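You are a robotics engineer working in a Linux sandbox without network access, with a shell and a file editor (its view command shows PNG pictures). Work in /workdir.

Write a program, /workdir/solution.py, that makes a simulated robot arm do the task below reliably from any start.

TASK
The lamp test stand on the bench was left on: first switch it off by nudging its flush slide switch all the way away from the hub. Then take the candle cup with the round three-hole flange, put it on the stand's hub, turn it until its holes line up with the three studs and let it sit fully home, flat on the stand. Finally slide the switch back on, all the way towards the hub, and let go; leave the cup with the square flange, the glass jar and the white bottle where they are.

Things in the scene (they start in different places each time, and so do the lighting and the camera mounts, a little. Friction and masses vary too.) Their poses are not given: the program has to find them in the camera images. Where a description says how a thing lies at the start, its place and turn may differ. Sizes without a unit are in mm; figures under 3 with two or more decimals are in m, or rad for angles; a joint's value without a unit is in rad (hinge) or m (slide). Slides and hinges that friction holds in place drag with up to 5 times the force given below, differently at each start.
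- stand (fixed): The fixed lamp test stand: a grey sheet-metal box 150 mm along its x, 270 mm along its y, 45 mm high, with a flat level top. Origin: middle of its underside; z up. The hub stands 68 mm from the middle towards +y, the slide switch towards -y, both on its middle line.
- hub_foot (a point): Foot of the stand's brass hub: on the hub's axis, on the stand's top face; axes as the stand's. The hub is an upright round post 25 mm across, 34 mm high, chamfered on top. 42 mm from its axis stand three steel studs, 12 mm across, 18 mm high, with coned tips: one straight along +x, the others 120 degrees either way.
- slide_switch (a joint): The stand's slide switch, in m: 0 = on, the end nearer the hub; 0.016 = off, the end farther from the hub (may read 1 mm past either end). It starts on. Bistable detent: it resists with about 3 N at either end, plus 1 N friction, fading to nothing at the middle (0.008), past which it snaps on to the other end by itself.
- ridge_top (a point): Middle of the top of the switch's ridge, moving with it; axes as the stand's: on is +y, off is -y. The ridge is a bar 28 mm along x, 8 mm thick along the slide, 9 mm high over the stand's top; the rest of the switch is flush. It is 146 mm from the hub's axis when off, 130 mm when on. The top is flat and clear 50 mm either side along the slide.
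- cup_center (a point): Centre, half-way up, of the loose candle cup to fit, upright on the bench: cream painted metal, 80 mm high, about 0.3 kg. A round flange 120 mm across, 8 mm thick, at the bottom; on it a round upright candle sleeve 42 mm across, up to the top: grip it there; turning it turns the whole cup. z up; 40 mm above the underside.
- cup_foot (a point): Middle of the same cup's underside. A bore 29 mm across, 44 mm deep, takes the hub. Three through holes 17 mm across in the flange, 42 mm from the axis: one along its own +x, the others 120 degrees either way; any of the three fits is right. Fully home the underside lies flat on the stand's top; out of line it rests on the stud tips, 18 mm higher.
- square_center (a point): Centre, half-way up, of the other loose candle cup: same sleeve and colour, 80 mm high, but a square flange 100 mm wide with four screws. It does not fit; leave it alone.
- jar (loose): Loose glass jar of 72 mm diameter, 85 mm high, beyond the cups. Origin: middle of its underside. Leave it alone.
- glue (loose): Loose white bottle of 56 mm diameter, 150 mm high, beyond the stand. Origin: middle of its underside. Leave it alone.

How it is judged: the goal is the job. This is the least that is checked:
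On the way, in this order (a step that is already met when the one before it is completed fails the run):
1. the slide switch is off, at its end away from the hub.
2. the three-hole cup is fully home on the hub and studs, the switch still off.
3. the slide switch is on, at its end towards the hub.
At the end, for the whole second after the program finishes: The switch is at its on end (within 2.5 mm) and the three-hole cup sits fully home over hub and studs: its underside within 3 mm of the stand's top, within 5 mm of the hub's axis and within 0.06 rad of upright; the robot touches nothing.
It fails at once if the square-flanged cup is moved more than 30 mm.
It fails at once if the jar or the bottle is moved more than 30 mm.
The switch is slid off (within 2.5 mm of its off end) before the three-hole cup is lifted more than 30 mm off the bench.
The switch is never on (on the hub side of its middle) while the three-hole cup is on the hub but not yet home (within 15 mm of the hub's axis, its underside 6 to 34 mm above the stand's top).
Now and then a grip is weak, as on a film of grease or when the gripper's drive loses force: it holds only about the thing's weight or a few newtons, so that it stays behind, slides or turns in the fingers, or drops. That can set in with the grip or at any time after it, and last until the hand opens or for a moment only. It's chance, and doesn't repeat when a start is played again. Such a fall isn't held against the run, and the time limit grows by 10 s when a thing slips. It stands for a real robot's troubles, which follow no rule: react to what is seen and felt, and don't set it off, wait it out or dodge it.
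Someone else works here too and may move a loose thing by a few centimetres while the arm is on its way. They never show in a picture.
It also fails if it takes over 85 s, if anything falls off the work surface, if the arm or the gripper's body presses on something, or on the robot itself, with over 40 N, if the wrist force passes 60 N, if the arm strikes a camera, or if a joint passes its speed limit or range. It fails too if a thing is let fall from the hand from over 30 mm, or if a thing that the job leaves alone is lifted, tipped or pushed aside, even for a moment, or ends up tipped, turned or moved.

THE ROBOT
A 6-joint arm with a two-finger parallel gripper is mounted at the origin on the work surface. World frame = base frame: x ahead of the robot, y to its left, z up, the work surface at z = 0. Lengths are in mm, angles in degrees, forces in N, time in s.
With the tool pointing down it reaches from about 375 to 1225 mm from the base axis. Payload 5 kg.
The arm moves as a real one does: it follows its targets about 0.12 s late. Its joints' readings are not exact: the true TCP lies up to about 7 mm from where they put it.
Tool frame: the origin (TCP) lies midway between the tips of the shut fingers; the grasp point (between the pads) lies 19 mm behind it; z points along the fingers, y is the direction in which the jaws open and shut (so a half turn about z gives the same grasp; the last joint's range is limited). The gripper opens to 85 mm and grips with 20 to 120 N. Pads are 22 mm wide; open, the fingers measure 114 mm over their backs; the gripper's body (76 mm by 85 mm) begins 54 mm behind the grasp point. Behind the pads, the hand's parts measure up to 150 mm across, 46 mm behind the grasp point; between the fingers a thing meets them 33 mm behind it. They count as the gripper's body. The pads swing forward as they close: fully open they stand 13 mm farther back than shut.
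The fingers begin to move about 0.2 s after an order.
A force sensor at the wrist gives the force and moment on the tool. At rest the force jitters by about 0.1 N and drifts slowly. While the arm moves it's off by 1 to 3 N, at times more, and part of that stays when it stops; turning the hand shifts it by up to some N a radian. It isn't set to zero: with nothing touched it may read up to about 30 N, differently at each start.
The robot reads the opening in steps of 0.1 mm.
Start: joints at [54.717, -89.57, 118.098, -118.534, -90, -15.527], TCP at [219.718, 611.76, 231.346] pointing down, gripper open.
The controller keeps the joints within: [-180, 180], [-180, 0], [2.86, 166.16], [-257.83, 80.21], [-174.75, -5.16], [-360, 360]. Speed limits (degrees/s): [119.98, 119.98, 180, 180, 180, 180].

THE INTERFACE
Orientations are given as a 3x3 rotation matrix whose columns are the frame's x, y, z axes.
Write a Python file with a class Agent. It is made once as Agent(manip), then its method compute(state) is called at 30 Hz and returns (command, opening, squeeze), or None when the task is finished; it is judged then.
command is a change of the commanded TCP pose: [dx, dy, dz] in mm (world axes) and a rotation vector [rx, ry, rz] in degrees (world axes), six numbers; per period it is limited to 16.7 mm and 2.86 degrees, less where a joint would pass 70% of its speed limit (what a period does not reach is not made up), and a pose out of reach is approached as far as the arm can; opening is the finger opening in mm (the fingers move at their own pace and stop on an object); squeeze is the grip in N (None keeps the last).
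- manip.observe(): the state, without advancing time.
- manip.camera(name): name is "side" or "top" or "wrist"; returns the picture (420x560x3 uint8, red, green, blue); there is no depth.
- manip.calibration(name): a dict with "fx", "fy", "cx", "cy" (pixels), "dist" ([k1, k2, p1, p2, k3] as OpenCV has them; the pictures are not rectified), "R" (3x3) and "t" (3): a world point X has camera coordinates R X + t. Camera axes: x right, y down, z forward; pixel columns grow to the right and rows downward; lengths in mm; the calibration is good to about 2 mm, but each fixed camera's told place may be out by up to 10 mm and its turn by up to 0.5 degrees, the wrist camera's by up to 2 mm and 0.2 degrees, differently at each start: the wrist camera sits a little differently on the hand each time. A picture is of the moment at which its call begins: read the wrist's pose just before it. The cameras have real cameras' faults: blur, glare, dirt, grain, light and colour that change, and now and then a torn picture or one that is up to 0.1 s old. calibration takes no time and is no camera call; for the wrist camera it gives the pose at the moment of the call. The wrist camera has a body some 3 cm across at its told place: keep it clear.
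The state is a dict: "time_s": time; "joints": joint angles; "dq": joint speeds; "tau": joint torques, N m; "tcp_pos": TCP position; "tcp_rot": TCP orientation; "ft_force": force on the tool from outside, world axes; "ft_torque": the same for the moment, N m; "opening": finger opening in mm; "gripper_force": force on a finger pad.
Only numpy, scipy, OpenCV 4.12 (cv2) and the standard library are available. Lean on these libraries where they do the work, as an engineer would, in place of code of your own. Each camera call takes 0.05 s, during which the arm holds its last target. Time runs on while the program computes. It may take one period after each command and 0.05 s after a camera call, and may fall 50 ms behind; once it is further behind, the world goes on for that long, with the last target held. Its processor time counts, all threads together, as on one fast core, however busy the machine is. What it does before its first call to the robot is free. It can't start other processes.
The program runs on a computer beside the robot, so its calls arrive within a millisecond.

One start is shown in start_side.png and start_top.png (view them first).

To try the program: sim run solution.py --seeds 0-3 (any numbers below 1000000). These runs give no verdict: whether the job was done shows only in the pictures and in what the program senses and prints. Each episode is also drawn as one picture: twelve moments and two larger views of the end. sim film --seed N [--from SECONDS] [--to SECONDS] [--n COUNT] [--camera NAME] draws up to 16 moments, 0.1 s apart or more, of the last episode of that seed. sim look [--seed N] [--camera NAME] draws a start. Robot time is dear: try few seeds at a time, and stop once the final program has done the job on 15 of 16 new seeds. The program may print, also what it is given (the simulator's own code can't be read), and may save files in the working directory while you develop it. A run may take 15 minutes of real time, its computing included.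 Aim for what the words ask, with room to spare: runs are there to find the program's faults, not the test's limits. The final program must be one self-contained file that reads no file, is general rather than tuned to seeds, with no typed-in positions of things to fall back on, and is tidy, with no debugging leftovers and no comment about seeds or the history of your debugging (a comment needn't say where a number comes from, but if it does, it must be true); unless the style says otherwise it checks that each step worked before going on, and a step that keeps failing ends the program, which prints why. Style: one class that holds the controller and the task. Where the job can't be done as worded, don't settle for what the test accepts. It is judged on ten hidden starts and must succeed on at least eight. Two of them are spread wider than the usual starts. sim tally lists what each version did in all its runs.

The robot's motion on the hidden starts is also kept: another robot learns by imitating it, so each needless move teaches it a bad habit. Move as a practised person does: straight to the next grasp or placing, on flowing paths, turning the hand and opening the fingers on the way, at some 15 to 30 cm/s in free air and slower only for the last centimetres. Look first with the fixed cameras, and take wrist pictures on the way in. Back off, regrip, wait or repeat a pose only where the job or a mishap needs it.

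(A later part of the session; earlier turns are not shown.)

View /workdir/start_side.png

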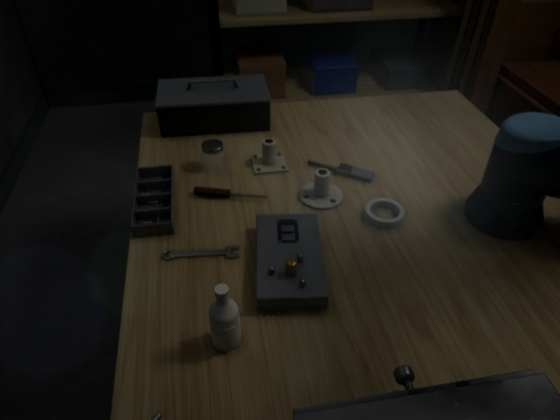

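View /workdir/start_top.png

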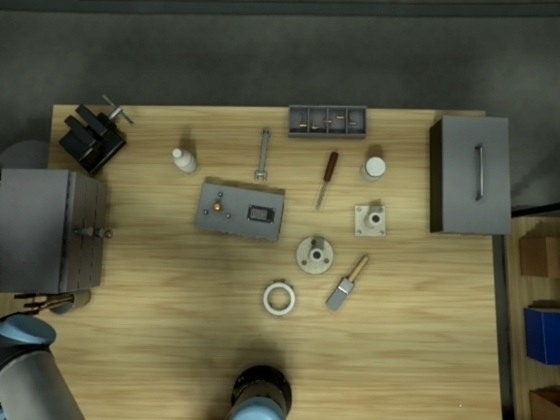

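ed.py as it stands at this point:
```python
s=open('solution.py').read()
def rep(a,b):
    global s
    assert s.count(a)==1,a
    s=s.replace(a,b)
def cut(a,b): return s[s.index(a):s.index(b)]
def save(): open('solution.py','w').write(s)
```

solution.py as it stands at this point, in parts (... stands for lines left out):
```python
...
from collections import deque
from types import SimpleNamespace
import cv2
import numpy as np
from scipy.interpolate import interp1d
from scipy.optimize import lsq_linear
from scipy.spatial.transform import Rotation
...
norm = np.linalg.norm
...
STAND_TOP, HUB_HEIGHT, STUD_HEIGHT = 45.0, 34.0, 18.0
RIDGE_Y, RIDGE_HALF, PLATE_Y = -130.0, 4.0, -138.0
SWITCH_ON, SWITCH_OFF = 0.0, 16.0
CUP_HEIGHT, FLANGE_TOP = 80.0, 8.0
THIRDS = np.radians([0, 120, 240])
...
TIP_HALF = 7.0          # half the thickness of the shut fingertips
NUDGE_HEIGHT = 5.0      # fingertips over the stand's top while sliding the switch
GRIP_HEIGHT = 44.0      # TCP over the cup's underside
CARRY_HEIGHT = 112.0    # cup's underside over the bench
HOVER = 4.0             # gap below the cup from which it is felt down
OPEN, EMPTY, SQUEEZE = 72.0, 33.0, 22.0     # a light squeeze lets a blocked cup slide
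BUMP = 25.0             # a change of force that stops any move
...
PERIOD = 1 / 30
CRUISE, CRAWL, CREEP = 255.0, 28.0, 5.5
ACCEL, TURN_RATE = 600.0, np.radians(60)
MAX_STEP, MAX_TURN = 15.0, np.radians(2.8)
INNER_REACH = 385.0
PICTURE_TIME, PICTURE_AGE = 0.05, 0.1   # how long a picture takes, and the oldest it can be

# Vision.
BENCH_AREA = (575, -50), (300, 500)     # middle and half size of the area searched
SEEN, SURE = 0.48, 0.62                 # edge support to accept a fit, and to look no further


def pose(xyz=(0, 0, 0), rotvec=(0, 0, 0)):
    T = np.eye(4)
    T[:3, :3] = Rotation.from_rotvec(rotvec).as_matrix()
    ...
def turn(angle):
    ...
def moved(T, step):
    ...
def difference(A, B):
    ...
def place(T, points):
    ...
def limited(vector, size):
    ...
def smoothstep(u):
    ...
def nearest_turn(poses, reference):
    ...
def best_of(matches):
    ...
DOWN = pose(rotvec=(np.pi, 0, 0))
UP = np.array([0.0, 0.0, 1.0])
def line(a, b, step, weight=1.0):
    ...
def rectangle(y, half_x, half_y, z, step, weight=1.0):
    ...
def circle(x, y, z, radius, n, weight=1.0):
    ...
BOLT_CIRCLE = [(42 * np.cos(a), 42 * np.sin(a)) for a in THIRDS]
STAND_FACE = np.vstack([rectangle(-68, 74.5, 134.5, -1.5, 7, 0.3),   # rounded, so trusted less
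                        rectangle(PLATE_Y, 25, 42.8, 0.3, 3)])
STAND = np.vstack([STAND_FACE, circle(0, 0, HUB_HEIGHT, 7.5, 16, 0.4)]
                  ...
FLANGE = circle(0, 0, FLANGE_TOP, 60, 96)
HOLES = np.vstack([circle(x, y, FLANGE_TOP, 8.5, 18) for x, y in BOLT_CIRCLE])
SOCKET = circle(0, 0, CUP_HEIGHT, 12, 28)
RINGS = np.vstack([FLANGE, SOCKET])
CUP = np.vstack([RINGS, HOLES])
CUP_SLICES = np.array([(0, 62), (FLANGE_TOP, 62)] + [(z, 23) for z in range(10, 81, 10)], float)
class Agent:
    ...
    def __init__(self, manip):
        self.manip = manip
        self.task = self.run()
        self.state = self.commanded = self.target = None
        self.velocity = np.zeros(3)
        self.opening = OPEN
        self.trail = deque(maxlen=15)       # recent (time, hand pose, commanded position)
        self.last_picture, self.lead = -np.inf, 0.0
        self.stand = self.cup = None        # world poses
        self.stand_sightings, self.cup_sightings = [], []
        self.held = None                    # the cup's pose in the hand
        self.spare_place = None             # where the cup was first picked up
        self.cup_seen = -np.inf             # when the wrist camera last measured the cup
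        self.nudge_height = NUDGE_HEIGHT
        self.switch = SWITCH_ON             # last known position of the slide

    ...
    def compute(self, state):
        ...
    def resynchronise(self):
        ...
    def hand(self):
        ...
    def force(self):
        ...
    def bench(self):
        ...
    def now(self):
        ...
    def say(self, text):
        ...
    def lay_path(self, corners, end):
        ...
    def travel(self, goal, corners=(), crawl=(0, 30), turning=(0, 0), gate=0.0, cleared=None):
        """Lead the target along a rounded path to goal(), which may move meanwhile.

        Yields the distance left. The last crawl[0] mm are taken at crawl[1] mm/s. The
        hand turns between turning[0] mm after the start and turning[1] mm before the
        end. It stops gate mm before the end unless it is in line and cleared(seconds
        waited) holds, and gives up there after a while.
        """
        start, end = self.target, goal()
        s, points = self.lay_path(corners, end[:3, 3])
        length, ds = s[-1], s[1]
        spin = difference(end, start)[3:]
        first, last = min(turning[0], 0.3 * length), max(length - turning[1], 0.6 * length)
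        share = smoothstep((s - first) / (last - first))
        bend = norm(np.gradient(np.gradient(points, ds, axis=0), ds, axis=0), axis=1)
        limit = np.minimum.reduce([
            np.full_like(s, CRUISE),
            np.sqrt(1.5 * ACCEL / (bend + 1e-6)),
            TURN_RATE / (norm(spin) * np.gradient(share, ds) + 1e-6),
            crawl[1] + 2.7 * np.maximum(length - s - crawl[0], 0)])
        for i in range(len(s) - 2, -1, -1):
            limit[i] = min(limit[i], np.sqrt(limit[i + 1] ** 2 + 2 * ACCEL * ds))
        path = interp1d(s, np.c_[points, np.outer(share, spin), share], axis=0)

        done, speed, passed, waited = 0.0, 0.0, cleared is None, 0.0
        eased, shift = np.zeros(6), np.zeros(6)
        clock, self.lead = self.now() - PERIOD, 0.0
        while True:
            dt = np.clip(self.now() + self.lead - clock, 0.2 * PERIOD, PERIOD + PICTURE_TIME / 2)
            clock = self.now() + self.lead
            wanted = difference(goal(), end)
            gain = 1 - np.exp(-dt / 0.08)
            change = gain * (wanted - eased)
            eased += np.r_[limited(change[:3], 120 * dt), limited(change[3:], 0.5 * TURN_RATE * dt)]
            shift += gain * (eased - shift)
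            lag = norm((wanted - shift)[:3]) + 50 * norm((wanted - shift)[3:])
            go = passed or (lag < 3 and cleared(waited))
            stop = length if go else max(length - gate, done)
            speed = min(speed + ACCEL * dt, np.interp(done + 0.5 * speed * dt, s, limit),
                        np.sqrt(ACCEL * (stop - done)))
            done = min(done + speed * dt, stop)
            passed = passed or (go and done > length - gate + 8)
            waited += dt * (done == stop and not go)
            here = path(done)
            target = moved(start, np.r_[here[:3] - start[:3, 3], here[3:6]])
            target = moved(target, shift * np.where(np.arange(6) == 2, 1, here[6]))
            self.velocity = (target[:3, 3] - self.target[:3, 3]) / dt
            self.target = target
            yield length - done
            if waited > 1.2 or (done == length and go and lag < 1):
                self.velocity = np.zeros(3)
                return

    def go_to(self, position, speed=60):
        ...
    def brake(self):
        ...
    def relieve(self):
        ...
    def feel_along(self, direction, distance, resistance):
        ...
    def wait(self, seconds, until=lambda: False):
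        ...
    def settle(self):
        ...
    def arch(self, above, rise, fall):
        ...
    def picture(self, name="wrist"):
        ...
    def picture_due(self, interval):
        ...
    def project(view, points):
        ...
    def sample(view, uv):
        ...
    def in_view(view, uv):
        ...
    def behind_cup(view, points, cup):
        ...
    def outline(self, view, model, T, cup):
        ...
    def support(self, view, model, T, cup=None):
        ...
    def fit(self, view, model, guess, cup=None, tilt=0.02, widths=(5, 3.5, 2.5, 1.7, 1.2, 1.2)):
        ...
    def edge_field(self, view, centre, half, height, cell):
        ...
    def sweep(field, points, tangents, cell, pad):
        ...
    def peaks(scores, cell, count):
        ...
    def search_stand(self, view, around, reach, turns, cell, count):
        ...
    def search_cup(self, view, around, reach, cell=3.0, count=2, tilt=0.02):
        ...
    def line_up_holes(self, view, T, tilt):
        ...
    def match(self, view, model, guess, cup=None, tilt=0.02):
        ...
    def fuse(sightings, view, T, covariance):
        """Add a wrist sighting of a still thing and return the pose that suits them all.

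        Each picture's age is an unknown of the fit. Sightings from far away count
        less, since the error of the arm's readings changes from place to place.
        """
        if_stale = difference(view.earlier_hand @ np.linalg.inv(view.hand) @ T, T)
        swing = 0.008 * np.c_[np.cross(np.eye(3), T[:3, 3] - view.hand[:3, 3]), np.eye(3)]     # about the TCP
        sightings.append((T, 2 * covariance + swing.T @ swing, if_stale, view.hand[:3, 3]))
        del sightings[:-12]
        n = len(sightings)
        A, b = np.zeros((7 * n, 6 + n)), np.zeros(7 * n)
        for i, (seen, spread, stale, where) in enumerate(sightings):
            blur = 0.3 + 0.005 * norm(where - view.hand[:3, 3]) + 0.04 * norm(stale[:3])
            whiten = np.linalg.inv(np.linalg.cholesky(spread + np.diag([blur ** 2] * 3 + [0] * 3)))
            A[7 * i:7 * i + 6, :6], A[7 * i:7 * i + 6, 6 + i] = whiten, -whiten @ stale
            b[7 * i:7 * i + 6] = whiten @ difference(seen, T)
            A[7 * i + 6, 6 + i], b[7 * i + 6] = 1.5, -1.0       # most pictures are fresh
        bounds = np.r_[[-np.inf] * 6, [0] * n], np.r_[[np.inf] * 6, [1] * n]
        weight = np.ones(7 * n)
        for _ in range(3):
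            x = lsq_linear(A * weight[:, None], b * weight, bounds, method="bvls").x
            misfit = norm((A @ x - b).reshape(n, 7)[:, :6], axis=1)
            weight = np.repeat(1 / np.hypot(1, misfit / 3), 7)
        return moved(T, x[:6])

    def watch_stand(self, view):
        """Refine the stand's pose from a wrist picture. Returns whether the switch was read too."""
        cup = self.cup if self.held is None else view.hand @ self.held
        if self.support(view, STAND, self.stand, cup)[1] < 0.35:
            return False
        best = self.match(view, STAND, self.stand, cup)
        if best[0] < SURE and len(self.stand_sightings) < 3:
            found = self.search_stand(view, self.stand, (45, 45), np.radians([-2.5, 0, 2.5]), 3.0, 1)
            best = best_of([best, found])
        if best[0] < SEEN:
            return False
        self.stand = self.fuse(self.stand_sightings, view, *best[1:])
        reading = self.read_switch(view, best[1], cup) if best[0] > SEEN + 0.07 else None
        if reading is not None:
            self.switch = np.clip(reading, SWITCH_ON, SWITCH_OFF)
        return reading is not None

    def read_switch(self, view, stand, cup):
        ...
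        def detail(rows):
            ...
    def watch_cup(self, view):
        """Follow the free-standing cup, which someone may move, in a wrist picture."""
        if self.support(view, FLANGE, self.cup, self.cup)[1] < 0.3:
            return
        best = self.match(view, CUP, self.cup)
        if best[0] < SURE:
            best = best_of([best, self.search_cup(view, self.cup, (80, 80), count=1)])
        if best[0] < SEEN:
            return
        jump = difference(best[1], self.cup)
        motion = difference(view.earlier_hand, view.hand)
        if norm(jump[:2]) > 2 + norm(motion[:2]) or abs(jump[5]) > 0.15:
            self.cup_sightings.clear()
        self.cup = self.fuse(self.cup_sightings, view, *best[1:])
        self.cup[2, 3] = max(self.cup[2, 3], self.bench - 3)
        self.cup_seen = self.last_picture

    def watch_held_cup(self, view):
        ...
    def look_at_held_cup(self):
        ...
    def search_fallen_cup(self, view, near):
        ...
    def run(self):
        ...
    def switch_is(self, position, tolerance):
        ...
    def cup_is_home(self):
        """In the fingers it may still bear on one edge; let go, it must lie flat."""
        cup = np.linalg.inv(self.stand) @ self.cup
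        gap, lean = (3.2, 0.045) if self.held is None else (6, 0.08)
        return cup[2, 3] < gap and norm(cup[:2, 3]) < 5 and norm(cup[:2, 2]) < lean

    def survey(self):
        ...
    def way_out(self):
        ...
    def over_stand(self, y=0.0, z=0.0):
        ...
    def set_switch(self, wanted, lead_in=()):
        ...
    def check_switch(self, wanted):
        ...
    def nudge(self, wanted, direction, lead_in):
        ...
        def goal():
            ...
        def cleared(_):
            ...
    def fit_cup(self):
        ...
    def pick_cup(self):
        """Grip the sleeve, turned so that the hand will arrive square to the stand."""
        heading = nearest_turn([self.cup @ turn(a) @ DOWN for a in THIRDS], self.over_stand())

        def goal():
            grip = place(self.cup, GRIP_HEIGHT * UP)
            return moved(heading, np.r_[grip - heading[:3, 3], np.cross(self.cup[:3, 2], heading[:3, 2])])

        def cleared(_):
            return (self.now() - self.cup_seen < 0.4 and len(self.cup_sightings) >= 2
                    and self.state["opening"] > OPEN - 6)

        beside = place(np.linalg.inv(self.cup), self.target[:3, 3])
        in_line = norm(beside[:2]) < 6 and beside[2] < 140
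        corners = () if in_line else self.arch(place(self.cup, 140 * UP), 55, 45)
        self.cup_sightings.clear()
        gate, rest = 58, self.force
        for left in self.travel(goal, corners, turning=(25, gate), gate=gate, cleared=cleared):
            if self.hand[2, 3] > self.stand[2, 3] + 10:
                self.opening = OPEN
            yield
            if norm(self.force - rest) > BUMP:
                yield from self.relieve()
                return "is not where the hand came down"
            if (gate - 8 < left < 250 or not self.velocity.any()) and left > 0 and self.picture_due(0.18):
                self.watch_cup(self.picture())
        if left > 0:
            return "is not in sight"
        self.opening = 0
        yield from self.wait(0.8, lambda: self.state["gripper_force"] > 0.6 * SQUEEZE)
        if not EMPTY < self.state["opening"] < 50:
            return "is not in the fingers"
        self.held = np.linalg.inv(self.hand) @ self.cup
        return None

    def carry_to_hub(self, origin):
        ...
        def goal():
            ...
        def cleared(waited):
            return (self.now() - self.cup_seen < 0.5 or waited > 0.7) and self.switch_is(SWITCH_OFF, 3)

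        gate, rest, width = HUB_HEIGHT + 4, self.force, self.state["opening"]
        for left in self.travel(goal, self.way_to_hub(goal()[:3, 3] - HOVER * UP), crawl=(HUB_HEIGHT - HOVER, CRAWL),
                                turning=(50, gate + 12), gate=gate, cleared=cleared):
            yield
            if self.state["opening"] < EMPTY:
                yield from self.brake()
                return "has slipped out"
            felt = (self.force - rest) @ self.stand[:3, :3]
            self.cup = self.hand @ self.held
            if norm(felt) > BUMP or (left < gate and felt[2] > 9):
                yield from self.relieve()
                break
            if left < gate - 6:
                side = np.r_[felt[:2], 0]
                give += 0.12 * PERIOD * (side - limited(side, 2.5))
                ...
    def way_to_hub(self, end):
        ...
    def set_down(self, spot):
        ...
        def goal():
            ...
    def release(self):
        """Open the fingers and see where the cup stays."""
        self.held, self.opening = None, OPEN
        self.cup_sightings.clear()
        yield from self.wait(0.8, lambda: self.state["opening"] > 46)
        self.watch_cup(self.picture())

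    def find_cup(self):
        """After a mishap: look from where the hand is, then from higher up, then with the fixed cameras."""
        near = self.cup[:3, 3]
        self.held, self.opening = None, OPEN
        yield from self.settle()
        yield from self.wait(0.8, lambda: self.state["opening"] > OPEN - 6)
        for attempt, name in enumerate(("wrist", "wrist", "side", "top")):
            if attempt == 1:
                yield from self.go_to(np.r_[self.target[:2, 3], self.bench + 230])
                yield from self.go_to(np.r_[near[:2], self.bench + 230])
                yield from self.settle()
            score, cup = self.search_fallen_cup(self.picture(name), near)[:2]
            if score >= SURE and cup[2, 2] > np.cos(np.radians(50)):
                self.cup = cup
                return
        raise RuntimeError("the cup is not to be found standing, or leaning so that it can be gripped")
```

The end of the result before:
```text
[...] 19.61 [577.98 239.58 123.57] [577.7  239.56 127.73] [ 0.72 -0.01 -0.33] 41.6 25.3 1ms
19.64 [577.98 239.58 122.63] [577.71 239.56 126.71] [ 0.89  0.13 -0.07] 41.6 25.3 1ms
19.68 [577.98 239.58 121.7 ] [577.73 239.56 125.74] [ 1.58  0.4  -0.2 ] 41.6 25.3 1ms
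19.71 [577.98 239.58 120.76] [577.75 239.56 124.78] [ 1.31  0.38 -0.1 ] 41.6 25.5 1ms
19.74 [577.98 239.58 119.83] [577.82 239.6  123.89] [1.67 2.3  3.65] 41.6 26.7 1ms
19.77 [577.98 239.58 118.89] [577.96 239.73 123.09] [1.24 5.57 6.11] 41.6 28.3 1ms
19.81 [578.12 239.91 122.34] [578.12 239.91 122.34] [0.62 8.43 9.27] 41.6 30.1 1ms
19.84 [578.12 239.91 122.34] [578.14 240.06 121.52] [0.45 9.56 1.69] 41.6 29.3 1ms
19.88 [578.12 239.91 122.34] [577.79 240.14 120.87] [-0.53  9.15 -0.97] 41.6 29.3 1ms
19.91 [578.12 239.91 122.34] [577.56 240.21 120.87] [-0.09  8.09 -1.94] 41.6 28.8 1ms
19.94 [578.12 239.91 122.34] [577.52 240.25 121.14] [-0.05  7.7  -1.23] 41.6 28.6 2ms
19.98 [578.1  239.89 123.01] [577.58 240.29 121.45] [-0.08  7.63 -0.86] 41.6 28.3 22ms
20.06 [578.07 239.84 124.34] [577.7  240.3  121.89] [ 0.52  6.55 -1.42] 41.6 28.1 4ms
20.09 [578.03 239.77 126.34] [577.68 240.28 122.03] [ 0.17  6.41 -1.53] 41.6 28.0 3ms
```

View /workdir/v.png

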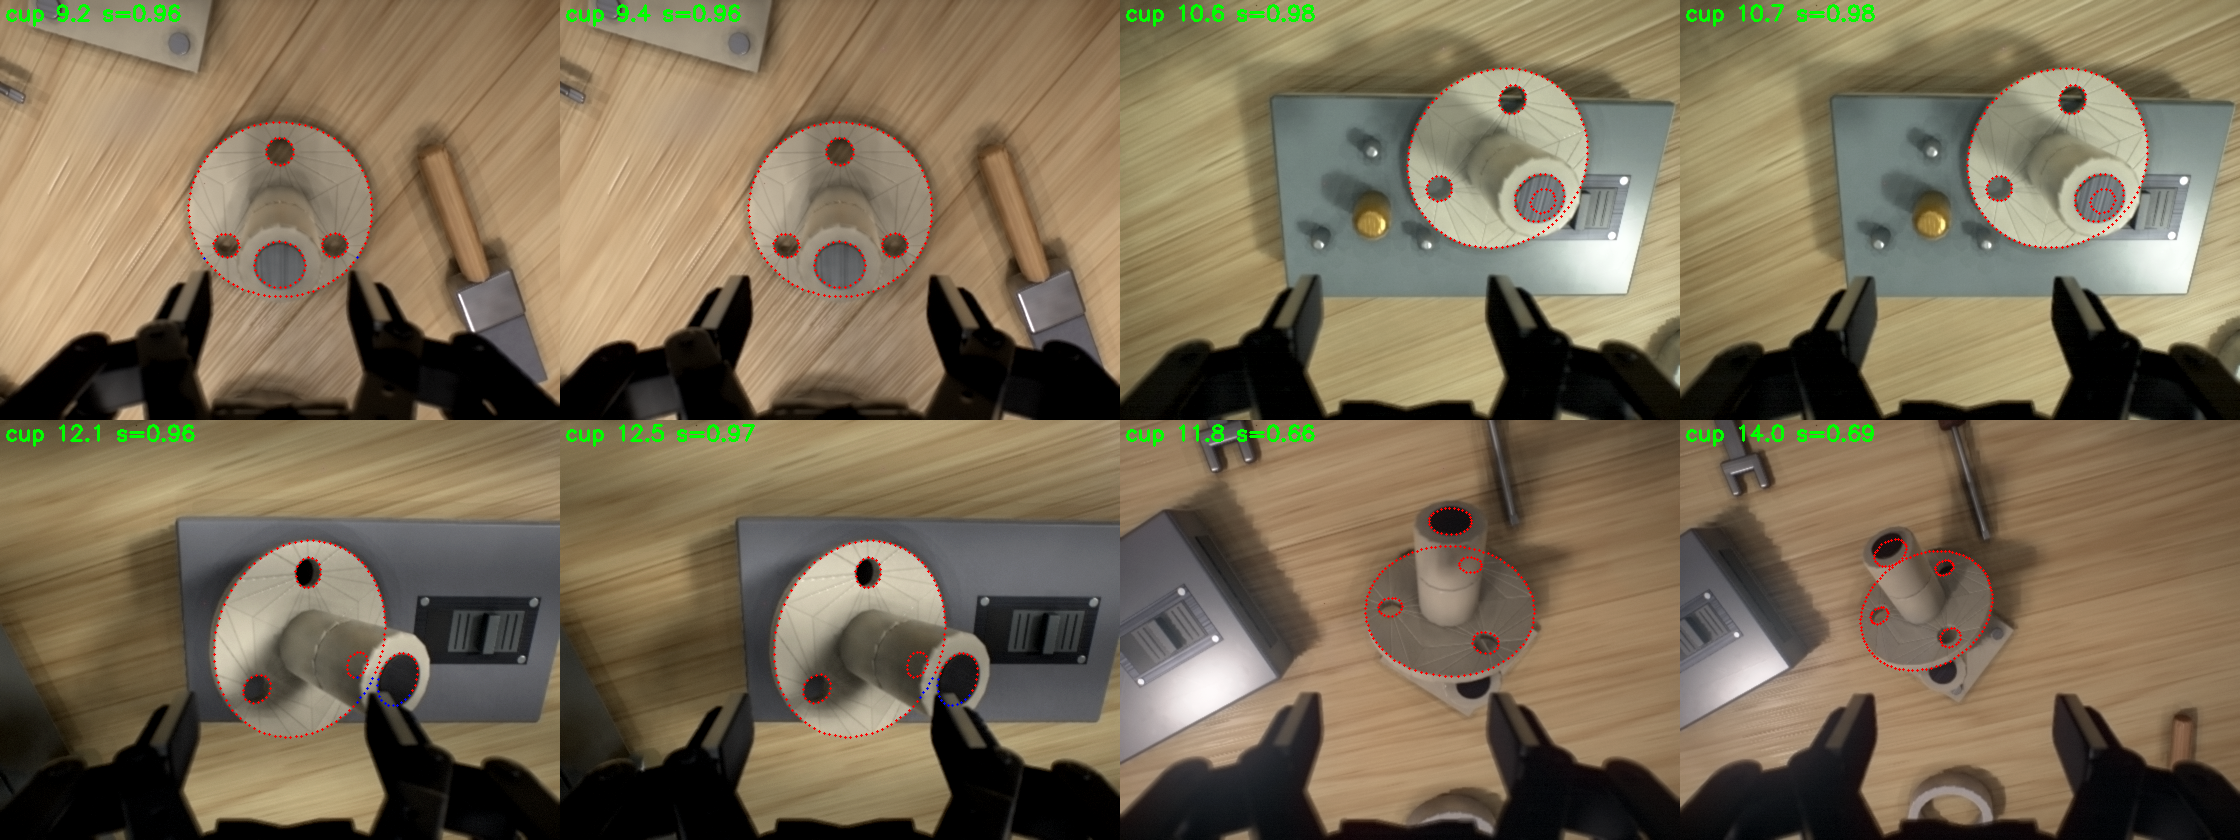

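```bash
cd /workdir; python3 - <<'E'
import ed
from ed import *
rep("(left < gate and felt[2] > 9)","(left < gate and felt[2] > 8 + 0.7 * norm(felt[:2]))")
rep("give += 0.12 *","give += 0.16 *")
rep("blur = 0.3 + 0.005 * norm","blur = 0.3 + 0.009 * norm")
rep("(3.2, 0.045) if","(4, 0.045) if")
rep(cut("        self.cup_sightings.clear()\n        yield from self.wait(0.8, lambda: self.state[\"opening\"] > 46)","    def find_cup"),'''        yield from self.wait(0.8, lambda: self.state["opening"] > 46)
        for _ in range(4):
            self.cup_sightings.clear()
            self.watch_cup(self.picture())
            if self.cup_seen == self.last_picture and self.cup_is_home():
                break
            yield

''')
rep("""            waited += dt * (done == stop and not go)
""","""            self.waiting = done == stop and not go
            waited += dt * self.waiting
""")
rep("        self.velocity = np.zeros(3)\n        self.opening","        self.velocity, self.waiting = np.zeros(3), False\n        self.opening")
rep("(gate - 8 < left < 250 or not self.velocity.any()) and left > 0 and","(gate - 8 < left < 250 or self.waiting) and")
rep("""        if best[0] < SEEN:
            return
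        change =""","""        if best[0] < SEEN:
            best = self.search_cup(view, guess, (18, 18), count=1, tilt=0.1)
        if best[0] < SEEN:
            return
        change =""")
rep("(575, -50), (300, 500) ","(575, -50), (330, 550) ")
save()
E
cat > i5.txt <<'E'

_Hook=Agent
class Agent(_Hook):
    first=True
    def fit_cup(s):
        if s.first:
            s.first=False
            yield from s.set_switch(SWITCH_ON); s.switch=SWITCH_OFF
        yield from super().fit_cup()
E
cat solution.py hook.py i5.txt > i5.py; (cat solution.py hook.py; echo "MODE='drop';ARG=9999;DUR=0.75"; cat inj.py) > i3.py;  (cat solution.py hook.py; echo "MODE='yaw';ARG=0;DUR=0"; cat inj.py) > i1.py
sim run i5.py --seeds 14; sim run i3.py --seeds 15; sim run i1.py --seeds 16; sed -n '108,290p;455,900p' solution.py
```

```text
seed 14: ran (42.12 s, 0.3 s of it while the program computed)
  peaks (forces smoothed over 0.04 s; joint_speed as a share of its limit): {'wrist_N': 11.11, 'joint_speed': 0.27}
  printed:
    id 3014
      4.8 s  the switch is off: seen at 15.5 mm
      6.9 s  the switch is on: seen at 0.2 mm
     15.8 s  the cup must wait for the switch: setting it down
     26.9 s  the switch is off: seen at 15.8 mm
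     37.1 s  the cup is home
     40.2 s  the switch is on: seen at 0.2 mm
     40.8 s  done
seed 14 drawn, picture: /workdir/pics/film_28_14.png
1 run
seed 15: ran (19.57 s, 0.29 s of it while the program computed)
  peaks (forces smoothed over 0.04 s; joint_speed as a share of its limit): {'wrist_N': 6.41, 'joint_speed': 0.28}
  printed:
    id 813
      4.9 s  the switch is off: seen at 15.8 mm
      7.9 s  the cup is slipping: setting it down
     14.6 s  the cup is home
     17.7 s  the switch is on: seen at 0.2 mm
     18.3 s  done
seed 15 drawn, picture: /workdir/pics/film_29_15.png
1 run
seed 16: ran (21.17 s, 0.28 s of it while the program computed)
  peaks (forces smoothed over 0.04 s; joint_speed as a share of its limit): {'wrist_N': 44.81, 'joint_speed': 0.34}; upsets: ['candle_cup was moved 20 mm at 6.2 s']
  printed:
    id 7485
      4.2 s  the switch is off: seen at 15.8 mm
     13.1 s  the cup is blocked: lining it up again
     16.2 s  the cup is home
     19.3 s  the switch is on: seen at 0.2 mm
     19.9 s  done
seed 16 drawn, picture: /workdir/pics/film_30_16.png
1 run
    return np.vstack([line(corners[i - 1], corners[i], step, weight) for i in range(4)])


def circle(x, y, z, radius, n, weight=1.0):
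    angle = np.arange(n) * 2 * np.pi / n
    c, s = np.cos(angle), np.sin(angle)
    return np.c_[x + radius * c, y + radius * s, z + 0 * c, -s, c, 0 * c, weight + 0 * c]


BOLT_CIRCLE = [(42 * np.cos(a), 42 * np.sin(a)) for a in THIRDS]
STAND_FACE = np.vstack([rectangle(-68, 74.5, 134.5, -1.5, 7, 0.3),   # rounded, so trusted less
                        rectangle(PLATE_Y, 25, 42.8, 0.3, 3)])
STAND = np.vstack([STAND_FACE, circle(0, 0, HUB_HEIGHT, 7.5, 16, 0.4)]
                  + [circle(x, y, STUD_HEIGHT, 2.7, 10) for x, y in BOLT_CIRCLE]
                  + [circle(x, PLATE_Y + y, 0.6, 2.9, 6) for x in (-21, 21) for y in (-38, 38)]
                  + [line((x, PLATE_Y - 15, 0.3), (x, PLATE_Y + 15, 0.3), 4) for x in (-15, 15)])
FLANGE = circle(0, 0, FLANGE_TOP, 60, 96)
HOLES = np.vstack([circle(x, y, FLANGE_TOP, 8.5, 18) for x, y in BOLT_CIRCLE])
SOCKET = circle(0, 0, CUP_HEIGHT, 12, 28)
RINGS = np.vstack([FLANGE, SOCKET])
CUP = np.vstack([RINGS, HOLES])
CUP_SLICES = np.array([(0, 62), (FLANGE_TOP, 62)] + [(z, 23) for z in range(10, 81, 10)], float)


class Agent:
    """The controller and the task. Steps are generators that yield once a period."""

    def __init__(self, manip):
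        self.manip = manip
        self.task = self.run()
        self.state = self.commanded = self.target = None
        self.velocity, self.waiting = np.zeros(3), False
        self.opening = OPEN
        self.trail = deque(maxlen=15)       # recent (time, hand pose, commanded position)
        self.last_picture, self.lead = -np.inf, 0.0
        self.stand = self.cup = None        # world poses
        self.stand_sightings, self.cup_sightings = [], []
        self.held = None                    # the cup's pose in the hand
        self.spare_place = None             # where the cup was first picked up
        self.cup_seen = -np.inf             # when the wrist camera last measured the cup
        self.nudge_height = NUDGE_HEIGHT
        self.switch = SWITCH_ON             # last known position of the slide

    # ------------------------------------------------------------ controller

    def compute(self, state):
        self.state = state
        if self.commanded is None:
            self.commanded, self.target = self.hand, self.hand
        self.trail.append((state["time_s"], self.hand, self.commanded[:3, 3]))
        self.resynchronise()
        try:
            next(self.task)
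        except StopIteration:
            return None
        except RuntimeError as reason:
            self.say(f"giving up: {reason}")
            return None
        step = difference(self.target, self.commanded)
        step = np.r_[limited(step[:3], MAX_STEP), limited(step[3:], MAX_TURN)]
        self.commanded = moved(self.commanded, step)
        return np.r_[step[:3], np.degrees(step[3:])], self.opening, SQUEEZE

    def resynchronise(self):
        """If the arm has come to rest short of its command, part of a step was dropped."""
        still = len(self.trail) == self.trail.maxlen and np.ptp([p for *_, p in self.trail], axis=0).max() < 0.1
        if still and norm(difference(self.hand, self.commanded)[:3]) > 2:
            self.commanded = self.hand

    @property
    def hand(self):
        T = pose(self.state["tcp_pos"])
        T[:3, :3] = self.state["tcp_rot"]
        return T

    @property
    def force(self):
        return np.array(self.state["ft_force"])

    @property
    def bench(self):
        """Height of the bench in the arm's own readings."""
        return self.stand[2, 3] - STAND_TOP

    def now(self):
        return self.manip.observe()["time_s"]

    def say(self, text):
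        print(f"{self.now():5.1f} s  {text}")

    def lay_path(self, corners, end):
        """Points along a path from the current target; corners are (point, cut before, cut after)."""
        knots = [self.target[:3, 3]] + [c[0] for c in corners] + [end]
        cuts = [(0, 0)] + [c[1:] for c in corners] + [(0, 0)]
        legs = [b - a for a, b in zip(knots, knots[1:])]
        legs = [leg / max(norm(leg), a[1] + b[0], 1e-6) for leg, a, b in zip(legs, cuts, cuts[1:])]
        u = np.linspace(0, 1, 40)[:, None]
        bends = [knots[i] - legs[i - 1] * cuts[i][0] * (1 - u) ** 2 + legs[i] * cuts[i][1] * u ** 2
                 for i in range(1, len(knots) - 1)]
        points = np.vstack([knots[0], *bends, end])
        along = np.r_[0, np.cumsum(norm(np.diff(points, axis=0), axis=1) + 1e-6)]
        s = np.linspace(0, along[-1], max(int(along[-1]), 8))
        points = interp1d(along, points, axis=0)(s)
        radius = norm(points[:, :2], axis=1)
        inner = min(INNER_REACH, radius[0], radius[-1])
        points[:, :2] *= (np.maximum(radius, inner) / radius)[:, None]
        return s, points

    def travel(self, goal, corners=(), crawl=(0, 30), turning=(0, 0), gate=0.0, cleared=None):
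        """Lead the target along a rounded path to goal(), which may move meanwhile.

        Yields the distance left. The last crawl[0] mm are taken at crawl[1] mm/s. The
        hand turns between turning[0] mm after the start and turning[1] mm before the
        end. It stops gate mm before the end unless it is in line and cleared(seconds
        waited) holds, and gives up there after a while.
        """
        start, end = self.target, goal()
        s, points = self.lay_path(corners, end[:3, 3])
        length, ds = s[-1], s[1]
        spin = difference(end, start)[3:]
        first, last = min(turning[0], 0.3 * length), max(length - turning[1], 0.6 * length)
        share = smoothstep((s - first) / (last - first))
        bend = norm(np.gradient(np.gradient(points, ds, axis=0), ds, axis=0), axis=1)
        limit = np.minimum.reduce([
            np.full_like(s, CRUISE),
            np.sqrt(1.5 * ACCEL / (bend + 1e-6)),
            TURN_RATE / (norm(spin) * np.gradient(share, ds) + 1e-6),
            crawl[1] + 2.7 * np.maximum(length - s - crawl[0], 0)])
        for i in range(len(s) - 2, -1, -1):
            limit[i] = min(limit[i], np.sqrt(limit[i + 1] ** 2 + 2 * ACCEL * ds))
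        path = interp1d(s, np.c_[points, np.outer(share, spin), share], axis=0)

        done, speed, passed, waited = 0.0, 0.0, cleared is None, 0.0
        eased, shift = np.zeros(6), np.zeros(6)
        clock, self.lead = self.now() - PERIOD, 0.0
        while True:
            dt = np.clip(self.now() + self.lead - clock, 0.2 * PERIOD, PERIOD + PICTURE_TIME / 2)
            clock = self.now() + self.lead
            wanted = difference(goal(), end)
            gain = 1 - np.exp(-dt / 0.08)
            change = gain * (wanted - eased)
            eased += np.r_[limited(change[:3], 120 * dt), limited(change[3:], 0.5 * TURN_RATE * dt)]
            shift += gain * (eased - shift)
            lag = norm((wanted - shift)[:3]) + 50 * norm((wanted - shift)[3:])
            go = passed or (lag < 3 and cleared(waited))
            stop = length if go else max(length - gate, done)
            speed = min(speed + ACCEL * dt, np.interp(done + 0.5 * speed * dt, s, limit),
                        np.sqrt(ACCEL * (stop - done)))
            done = min(done + speed * dt, stop)
            passed = passed or (go and done > length - gate + 8)
            self.waiting = done == stop and not go
            waited += dt * self.waiting
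            here = path(done)
            target = moved(start, np.r_[here[:3] - start[:3, 3], here[3:6]])
            target = moved(target, shift * np.where(np.arange(6) == 2, 1, here[6]))
            self.velocity = (target[:3, 3] - self.target[:3, 3]) / dt
            self.target = target
            yield length - done
            if waited > 1.2 or (done == length and go and lag < 1):
                self.velocity = np.zeros(3)
                return

    def go_to(self, position, speed=60):
        end = moved(self.target, np.r_[position - self.target[:3, 3], 0, 0, 0])
        for _ in self.travel(lambda: end, crawl=(0, speed)):
            yield

    def brake(self):
        while norm(self.velocity) > 1:
            self.velocity -= limited(self.velocity, 2 * ACCEL * PERIOD)
            self.target = moved(self.target, np.r_[self.velocity * PERIOD, 0, 0, 0])
            yield

    def relieve(self):
        """Cancel the part of the command that the arm has not yet carried out."""
        self.target, self.velocity = self.hand, np.zeros(3)
        yield from self.wait(0.15)

    def feel_along(self, direction, distance, resistance):
        """Creep until something resists; the arm is stiff, so this has to be slow."""
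        rest, step = self.force, CREEP * PERIOD
        for _ in range(int(distance / step)):
            if (rest - self.force) @ direction > resistance:

    def search_stand(self, view, around, reach, turns, cell, count):
        """Look for the stand within reach of a pose. Returns (support, pose, covariance)."""
        pad = int(156 / cell) + 1
        middle = place(around, (0, -68, 0))
        field = self.edge_field(view, middle[:2], [int(r / cell) + pad for r in reach], middle[2], cell)
        guesses = []
        for angle in turns:
            T = turn(angle) @ around
            T[:3, 3] = T[:3, :3] @ (0, 68, 0)
            scores = self.sweep(field, place(T, STAND_FACE[:, :3]), STAND_FACE[:, 3:6] @ T[:3, :3].T, cell, pad)
            guesses += [(score, moved(T, np.r_[middle + np.r_[shift, 0], 0, 0, 0]))
                        for score, shift in self.peaks(scores, cell, min(count, 2))]
        guesses.sort(key=lambda guess: -guess[0])
        return best_of(self.match(view, STAND, T) for _, T in guesses[:count])

    def search_cup(self, view, around, reach, cell=3.0, count=2, tilt=0.02):
        """Look for the cup within reach of a pose. Returns (support, pose, covariance)."""
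        scores = 0
        for ring, weight in ((FLANGE, 1.0), (SOCKET, 0.5)):
            rays = place(around, ring[:, :3]) - view.eye
            points = rays * rays[:, 2].mean() / rays[:, 2:] - rays.mean(0)      # as seen on a level plane
            middle, pad = view.eye + rays.mean(0), int(np.abs(points).max() / cell) + 2
            field = self.edge_field(view, middle[:2], [int(r / cell) + pad for r in reach], middle[2], cell)
            ring_scores = self.sweep(field, points, ring[:, 3:6] @ around[:3, :3].T, cell, pad)
            scores += weight * (cv2.dilate(ring_scores, np.ones((3, 3))) if ring is SOCKET else ring_scores)
        matches = []
        for _, shift in self.peaks(scores, cell, count):
            T = moved(around, np.r_[shift, 0, 0, 0, 0])
            matches.append(self.match(view, CUP, self.line_up_holes(view, T, tilt), tilt=tilt))
        return best_of(matches)

    def line_up_holes(self, view, T, tilt):
        T, _ = self.fit(view, RINGS, T, T, tilt, widths=(6, 4, 2.5, 1.5))
        turned = [T @ turn(a) for a in np.radians(np.arange(-60, 60, 3))]
        scores = np.array([np.prod(self.support(view, HOLES, option, T)) for option in turned])
        return turned[np.argmax(2 * scores + np.roll(scores, 1) + np.roll(scores, -1))]

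    def match(self, view, model, guess, cup=None, tilt=0.02):
        """Fit a model and rate the fit. Returns (support, pose, covariance)."""
        T, covariance = self.fit(view, model, guess, cup, tilt)
        if model is CUP:
            (rim, shown), (holes, _) = (self.support(view, part, T, T) for part in (FLANGE, HOLES))
            score = min(rim, holes + 0.1)
        else:
            score, shown = self.support(view, model, T, cup)
        return score * min(1.0, shown / 0.3), T, covariance

    @staticmethod
    def fuse(sightings, view, T, covariance):
        """Add a wrist sighting of a still thing and return the pose that suits them all.

        Each picture's age is an unknown of the fit. Sightings from far away count
        less, since the error of the arm's readings changes from place to place.
        """
        if_stale = difference(view.earlier_hand @ np.linalg.inv(view.hand) @ T, T)
        swing = 0.008 * np.c_[np.cross(np.eye(3), T[:3, 3] - view.hand[:3, 3]), np.eye(3)]     # about the TCP
        sightings.append((T, 2 * covariance + swing.T @ swing, if_stale, view.hand[:3, 3]))
        del sightings[:-12]
        n = len(sightings)
        A, b = np.zeros((7 * n, 6 + n)), np.zeros(7 * n)
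        for i, (seen, spread, stale, where) in enumerate(sightings):
            blur = 0.3 + 0.009 * norm(where - view.hand[:3, 3]) + 0.04 * norm(stale[:3])
            whiten = np.linalg.inv(np.linalg.cholesky(spread + np.diag([blur ** 2] * 3 + [0] * 3)))
            A[7 * i:7 * i + 6, :6], A[7 * i:7 * i + 6, 6 + i] = whiten, -whiten @ stale
            b[7 * i:7 * i + 6] = whiten @ difference(seen, T)
            A[7 * i + 6, 6 + i], b[7 * i + 6] = 1.5, -1.0       # most pictures are fresh
        bounds = np.r_[[-np.inf] * 6, [0] * n], np.r_[[np.inf] * 6, [1] * n]
        weight = np.ones(7 * n)
        for _ in range(3):
            x = lsq_linear(A * weight[:, None], b * weight, bounds, method="bvls").x
            misfit = norm((A @ x - b).reshape(n, 7)[:, :6], axis=1)
            weight = np.repeat(1 / np.hypot(1, misfit / 3), 7)
        return moved(T, x[:6])

    def watch_stand(self, view):
        """Refine the stand's pose from a wrist picture. Returns whether the switch was read too."""
        cup = self.cup if self.held is None else view.hand @ self.held
< truncated lines 297-358 >
            pivot = view.hand @ pose((0, 0, -15))
            swung = [pivot @ pose(rotvec=(0, a, 0)) @ np.linalg.inv(pivot) @ guess for a in (0, -0.12, 0.12)]
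            slid = max((T @ pose((0, 0, z)) for T in swung for z in np.arange(-39, 16, 3.0)),
                       key=lambda T: self.support(view, RINGS, T)[0])
            best = best_of([best, self.match(view, CUP, self.line_up_holes(view, slid, 0.15), tilt=0.15)])
        if best[0] < SEEN:
            best = self.search_cup(view, guess, (18, 18), count=1, tilt=0.1)
        if best[0] < SEEN:
            return
        change = difference(best[1], guess)
        steady = norm(change[:3]) < 1 and norm(change[3:]) < 0.02
        self.held = np.linalg.inv(view.hand) @ moved(guess, change * (0.5 if steady else 1))
        self.cup_seen = self.last_picture

    def look_at_held_cup(self):
        """With the arm at rest: where the cup in the fingers is now."""
        for _ in range(3):
            self.watch_held_cup(self.picture())
            if self.cup_seen == self.last_picture:
                break
        self.cup = self.hand @ self.held

    def search_fallen_cup(self, view, near):
        """Try the ways the cup can stand or lean around a place; the best match."""
        rests = [(z, (0, 0, 0)) for z in (0, STAND_TOP, STAND_TOP + STUD_HEIGHT, STAND_TOP + HUB_HEIGHT)]
        rests += [(z, lean * np.array([np.cos(a), np.sin(a), 0]))
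                  for lean, z in ((0.25, 62), (0.4, 24), (0.5, 70), (0.7, 38))
                  for a in np.radians(np.arange(0, 360, 45))]
        matches = []
        for z, lean in rests:
            score, T, _ = self.search_cup(view, pose((*near[:2], self.bench + z), lean), (140, 140), 4.0, 1, 0.2)
            matches.append(self.match(view, CUP, T, tilt=0.2) if score > 0.25 else (score, T))
            if matches[-1][0] > 0.8:
                break
        return best_of(matches)

    # ------------------------------------------------------------------ task

    def run(self):
        self.survey()
        yield from self.set_switch(SWITCH_OFF, self.way_out())
        for _ in range(6):
            yield from self.fit_cup()
            if self.cup_is_home():
                break
            if not self.switch_is(SWITCH_OFF, 2.5) and self.cup[2, 3] < self.bench + 10:
                yield from self.set_switch(SWITCH_OFF)
        else:
            raise RuntimeError("the cup could not be seated")
        self.say("the cup is home")
        yield from self.set_switch(SWITCH_ON)
        yield from self.go_to(self.target[:3, 3] + 45 * UP - 4 * self.stand[:3, 1])
        self.say("done")

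    def switch_is(self, position, tolerance):
        return abs(self.switch - position) <= tolerance

    def cup_is_home(self):
        """In the fingers it may still bear on one edge; let go, it must lie flat."""
        cup = np.linalg.inv(self.stand) @ self.cup
        gap, lean = (4, 0.045) if self.held is None else (6, 0.08)
        return cup[2, 3] < gap and norm(cup[:2, 3]) < 5 and norm(cup[:2, 2]) < lean

    def survey(self):
        """Find the stand and the cup anywhere on the bench with the fixed cameras."""
        middle, reach = BENCH_AREA
        stands, cups = [], []
        for name in ("top", "side", "top", "side"):
            view = self.picture(name)
            stands.append(self.search_stand(view, pose((*middle, STAND_TOP)), reach,
                                            np.radians(np.arange(0, 360, 5)), 5.0, 5))
            cups.append(self.search_cup(view, pose((*middle, 0)), reach, count=3))
            stand, cup = best_of(stands), best_of(cups)
            if stand[0] > 0.46 and cup[0] > SURE:
                break
        if min(stand[0], cup[0]) < 0.3:
            raise RuntimeError("the fixed cameras do not show both the stand and the three-hole cup")
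        self.stand, self.cup = (pose((*T[:2, 3], z), (0, 0, np.arctan2(T[1, 0], T[0, 0])))
                                for T, z in ((stand[1], STAND_TOP), (cup[1], 0)))

    def way_out(self):
        """A corner that swings the hand round the base, clear of the furniture it starts beside."""
        start = self.target[:3, 3]
        return [(place(turn(np.radians(-14)), start) * (0.82, 0.82, 1) + 30 * UP, 120, 120)]

    def over_stand(self, y=0.0, z=0.0):
        """The hand pointing down at a place on the stand's middle line, jaws along the slide."""
        return nearest_turn([self.stand @ pose((0, y, z), (0, 0, a)) @ DOWN for a in (0, np.pi)], DOWN)

    def set_switch(self, wanted, lead_in=()):
        """Slide the switch to one end and see that it got there."""
        name, direction = ("off", -1) if wanted == SWITCH_OFF else ("on", 1)
        for _ in range(4):
            outcome = yield from self.nudge(wanted, direction, lead_in)
            lead_in = ()
            read = yield from self.check_switch(wanted)
            if read and outcome == "pushed" and self.switch_is(wanted, 6) and not self.switch_is(wanted, 1):
                yield from self.feel_along(direction * self.stand[:3, 1], abs(self.switch - wanted) + 1, 5)
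                read = yield from self.check_switch(wanted)
            if not read:
                yield from self.go_to(self.target[:3, 3] + 40 * UP)
                read = yield from self.check_switch(wanted)
            if self.switch_is(wanted, 1.5) if read else outcome == "pushed":
                self.say(f"the switch is {name}: " + (f"seen at {self.switch:.1f} mm" if read else "felt, not seen"))
                self.switch = wanted
                return
            self.say(f"the switch is not {name} yet ({outcome})")
            self.nudge_height += {"bumped": 2.0, "missed": -2.0}.get(outcome, 0)
        raise RuntimeError(f"the switch would not go {name}")

    def check_switch(self, wanted):
        """Look at the switch, again if it seems short of the end. Returns whether it was read."""
        yield from self.settle()
        read = False
        for _ in range(3):
            read |= self.watch_stand(self.picture())
            if read and self.switch_is(wanted, 1):
                break
            yield
        return read

    def nudge(self, wanted, direction, lead_in):
        """Come down beside the ridge with shut fingertips and push it along the stand's y.

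        The stroke ends a slide's length after the ridge is felt. Returns what happened.
        """
        stroke, gate = SWITCH_OFF + 7, SWITCH_OFF + 32
        end_y = RIDGE_Y - wanted - direction * (RIDGE_HALF + TIP_HALF)
        correction = None

        def goal():
            return self.over_stand(end_y + (correction or 0), self.nudge_height)

        def cleared(_):
            return self.state["opening"] < 1 and len(self.stand_sightings) >= 3

        low = goal()[:3, 3] - direction * stroke * self.stand[:3, 1]
        away = norm((low - self.target[:3, 3])[:2])
        if lead_in:
            corners = lead_in + [(low + 105 * UP, 130, 70)]
        elif away > 4:
            corners = self.arch(low + (35 if away < 40 else CUP_HEIGHT + 20) * UP, 25, 60)
        else:
            corners = []
        rest = self.force
        for left in self.travel(goal, corners + [(low, 5, 4)], crawl=(stroke + 3, CRAWL),
                                turning=(0, stroke + 70), gate=gate, cleared=cleared):
            if self.hand[2, 3] > self.stand[2, 3] + CUP_HEIGHT - 2:
                self.opening = 0
            yield
            felt = (self.force - rest) @ self.stand[:3, :3]
            if norm(felt) > BUMP or (left < gate and felt[2] > 8):
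                yield from self.relieve()
                return "bumped"
            if left > stroke:
                rest += 0.3 * (self.force - rest)
            elif correction is None and -direction * felt[1] > 2.2:
                y = place(np.linalg.inv(self.stand), self.hand[:3, 3])[1]
                correction = np.clip(y - (end_y + wanted - self.switch), -2.5, 2.5)
            elif -direction * felt[1] > 14:
                yield from self.relieve()
                return "pushed"
            if stroke + 8 < left < (320 if lead_in else 120) and self.picture_due(0.22 if left < 120 else 0.3):
                self.watch_stand(self.picture())
        if left > 0:
            return "not lined up"
        return "missed" if correction is None else "pushed"

    def fit_cup(self):
        """One go at taking the cup and seating it. Ends with the hand open and the cup located."""
        trouble = yield from self.pick_cup()
        if not trouble:
            origin = self.cup
            self.spare_place = origin if self.spare_place is None else self.spare_place
            for _ in range(4):
                trouble = yield from self.carry_to_hub(origin)
                if trouble != "is blocked":
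                    break
                self.say("the cup is blocked: lining it up again")
            else:
                raise RuntimeError("the cup will not go down on the hub")
            if trouble in ("is slipping", "must wait for the switch"):
                self.say(f"the cup {trouble}: setting it down")
                trouble = yield from self.set_down(origin if trouble == "is slipping" else self.spare_place)
        if trouble:
            self.say(f"the cup {trouble}: looking for it")
            yield from self.find_cup()
        else:
            yield from self.release()

    def pick_cup(self):
        """Grip the sleeve, turned so that the hand will arrive square to the stand."""
        heading = nearest_turn([self.cup @ turn(a) @ DOWN for a in THIRDS], self.over_stand())

        def goal():
            grip = place(self.cup, GRIP_HEIGHT * UP)
            return moved(heading, np.r_[grip - heading[:3, 3], np.cross(self.cup[:3, 2], heading[:3, 2])])

        def cleared(_):
            return (self.now() - self.cup_seen < 0.4 and len(self.cup_sightings) >= 2
                    and self.state["opening"] > OPEN - 6)

        beside = place(np.linalg.inv(self.cup), self.target[:3, 3])
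        in_line = norm(beside[:2]) < 6 and beside[2] < 140
        corners = () if in_line else self.arch(place(self.cup, 140 * UP), 55, 45)
        self.cup_sightings.clear()
        gate, rest = 58, self.force
        for left in self.travel(goal, corners, turning=(25, gate), gate=gate, cleared=cleared):
            if self.hand[2, 3] > self.stand[2, 3] + 10:
                self.opening = OPEN
            yield
            if norm(self.force - rest) > BUMP:
                yield from self.relieve()
                return "is not where the hand came down"
            if (gate - 8 < left < 250 or self.waiting) and self.picture_due(0.18):
                self.watch_cup(self.picture())
        if left > 0:
            return "is not in sight"
        self.opening = 0
        yield from self.wait(0.8, lambda: self.state["gripper_force"] > 0.6 * SQUEEZE)
        if not EMPTY < self.state["opening"] < 50:
            return "is not in the fingers"
        self.held = np.linalg.inv(self.hand) @ self.cup
        return None

    def carry_to_hub(self, origin):
        """Lift the cup, bring it over the hub and lower it home. Returns the trouble, if any."""
        home = nearest_turn([turn(a) for a in THIRDS], np.linalg.inv(self.stand) @ self.over_stand() @ self.held)
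        give = np.zeros(3)
        gripped = self.held

        def goal():
            return self.stand @ pose(give + HOVER * UP) @ home @ np.linalg.inv(self.held)

        def cleared(waited):
            return (self.now() - self.cup_seen < 0.5 or waited > 0.7) and self.switch_is(SWITCH_OFF, 3)

        gate, rest, width = HUB_HEIGHT + 4, self.force, self.state["opening"]
        for left in self.travel(goal, self.way_to_hub(goal()[:3, 3] - HOVER * UP), crawl=(HUB_HEIGHT - HOVER, CRAWL),
                                turning=(50, gate + 12), gate=gate, cleared=cleared):
            yield
            if self.state["opening"] < EMPTY:
                yield from self.brake()
                return "has slipped out"
            felt = (self.force - rest) @ self.stand[:3, :3]
            self.cup = self.hand @ self.held
            if norm(felt) > BUMP or (left < gate and felt[2] > 8 + 0.7 * norm(felt[:2])):
                yield from self.relieve()
                break
            if left < gate - 6:
                side = np.r_[felt[:2], 0]
                give += 0.16 * PERIOD * (side - limited(side, 2.5))
                continue
            rest += 0.3 * (self.force - rest)
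            lifting = norm((self.cup - origin)[:2, 3]) < 10
            shifted = abs(self.state["opening"] - width) > 0.5      # the cup has moved on the pads
            if shifted or self.picture_due(0.22 if lifting or left < 170 else 0.45):
                view, width = self.picture(), self.state["opening"]
                self.watch_held_cup(view)
                if left < 170:
                    self.watch_stand(view)
                if lifting and self.held[2, 3] > gripped[2, 3] + 6:
                    yield from self.brake()
                    return "is slipping"
        else:
            if left > 0:
                return "is blocked" if self.switch_is(SWITCH_OFF, 3) else "must wait for the switch"
            yield from self.feel_along(-UP, HOVER + 5, 2.5)
        self.look_at_held_cup()
        return None if self.cup_is_home() else "is blocked"

    def way_to_hub(self, end):
        """Corners over the other things, keeping off the far side of the stand where the bottle is."""
        start = self.target[:3, 3]
        near = norm((end - start)[:2]) < 15
        above = end + (HUB_HEIGHT + 18 if near else CARRY_HEIGHT - STAND_TOP) * UP
        corners = self.arch(above, 50, 22)
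        square = self.over_stand()
        x, y, _ = place(np.linalg.inv(square), start)
        if abs(y) > 220 and x * 130 / abs(y) > 30:
            via = place(square, (20, 130 * np.sign(y), 0))
            corners.insert(-1, (np.r_[via[:2], above[2]], 120, 60))
        return corners

    def set_down(self, spot):
        """Put the held cup back on a place where it has stood. Returns the trouble, if any."""
        def goal():
            return pose(HOVER * UP) @ spot @ np.linalg.inv(self.held)

        yield from self.settle()
        if self.state["opening"] < EMPTY:
            return "has slipped out"
        self.look_at_held_cup()
        apart = difference(self.cup, spot)
        if norm(apart[:2]) < 15 and apart[2] < HOVER + 1:
            return None
        end, rest = goal()[:3, 3], self.force
        corners = self.arch(end + CARRY_HEIGHT * UP, 22, 30) if norm(apart[:2]) > 25 else ()
        for _ in self.travel(goal, corners, crawl=(10, CRAWL), turning=(20, 60)):
            yield
            self.cup = self.hand @ self.held
            if self.state["opening"] < EMPTY:
                yield from self.brake()
                return "has slipped out"
            if (self.force - rest)[2] > 10:
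                yield from self.relieve()
```

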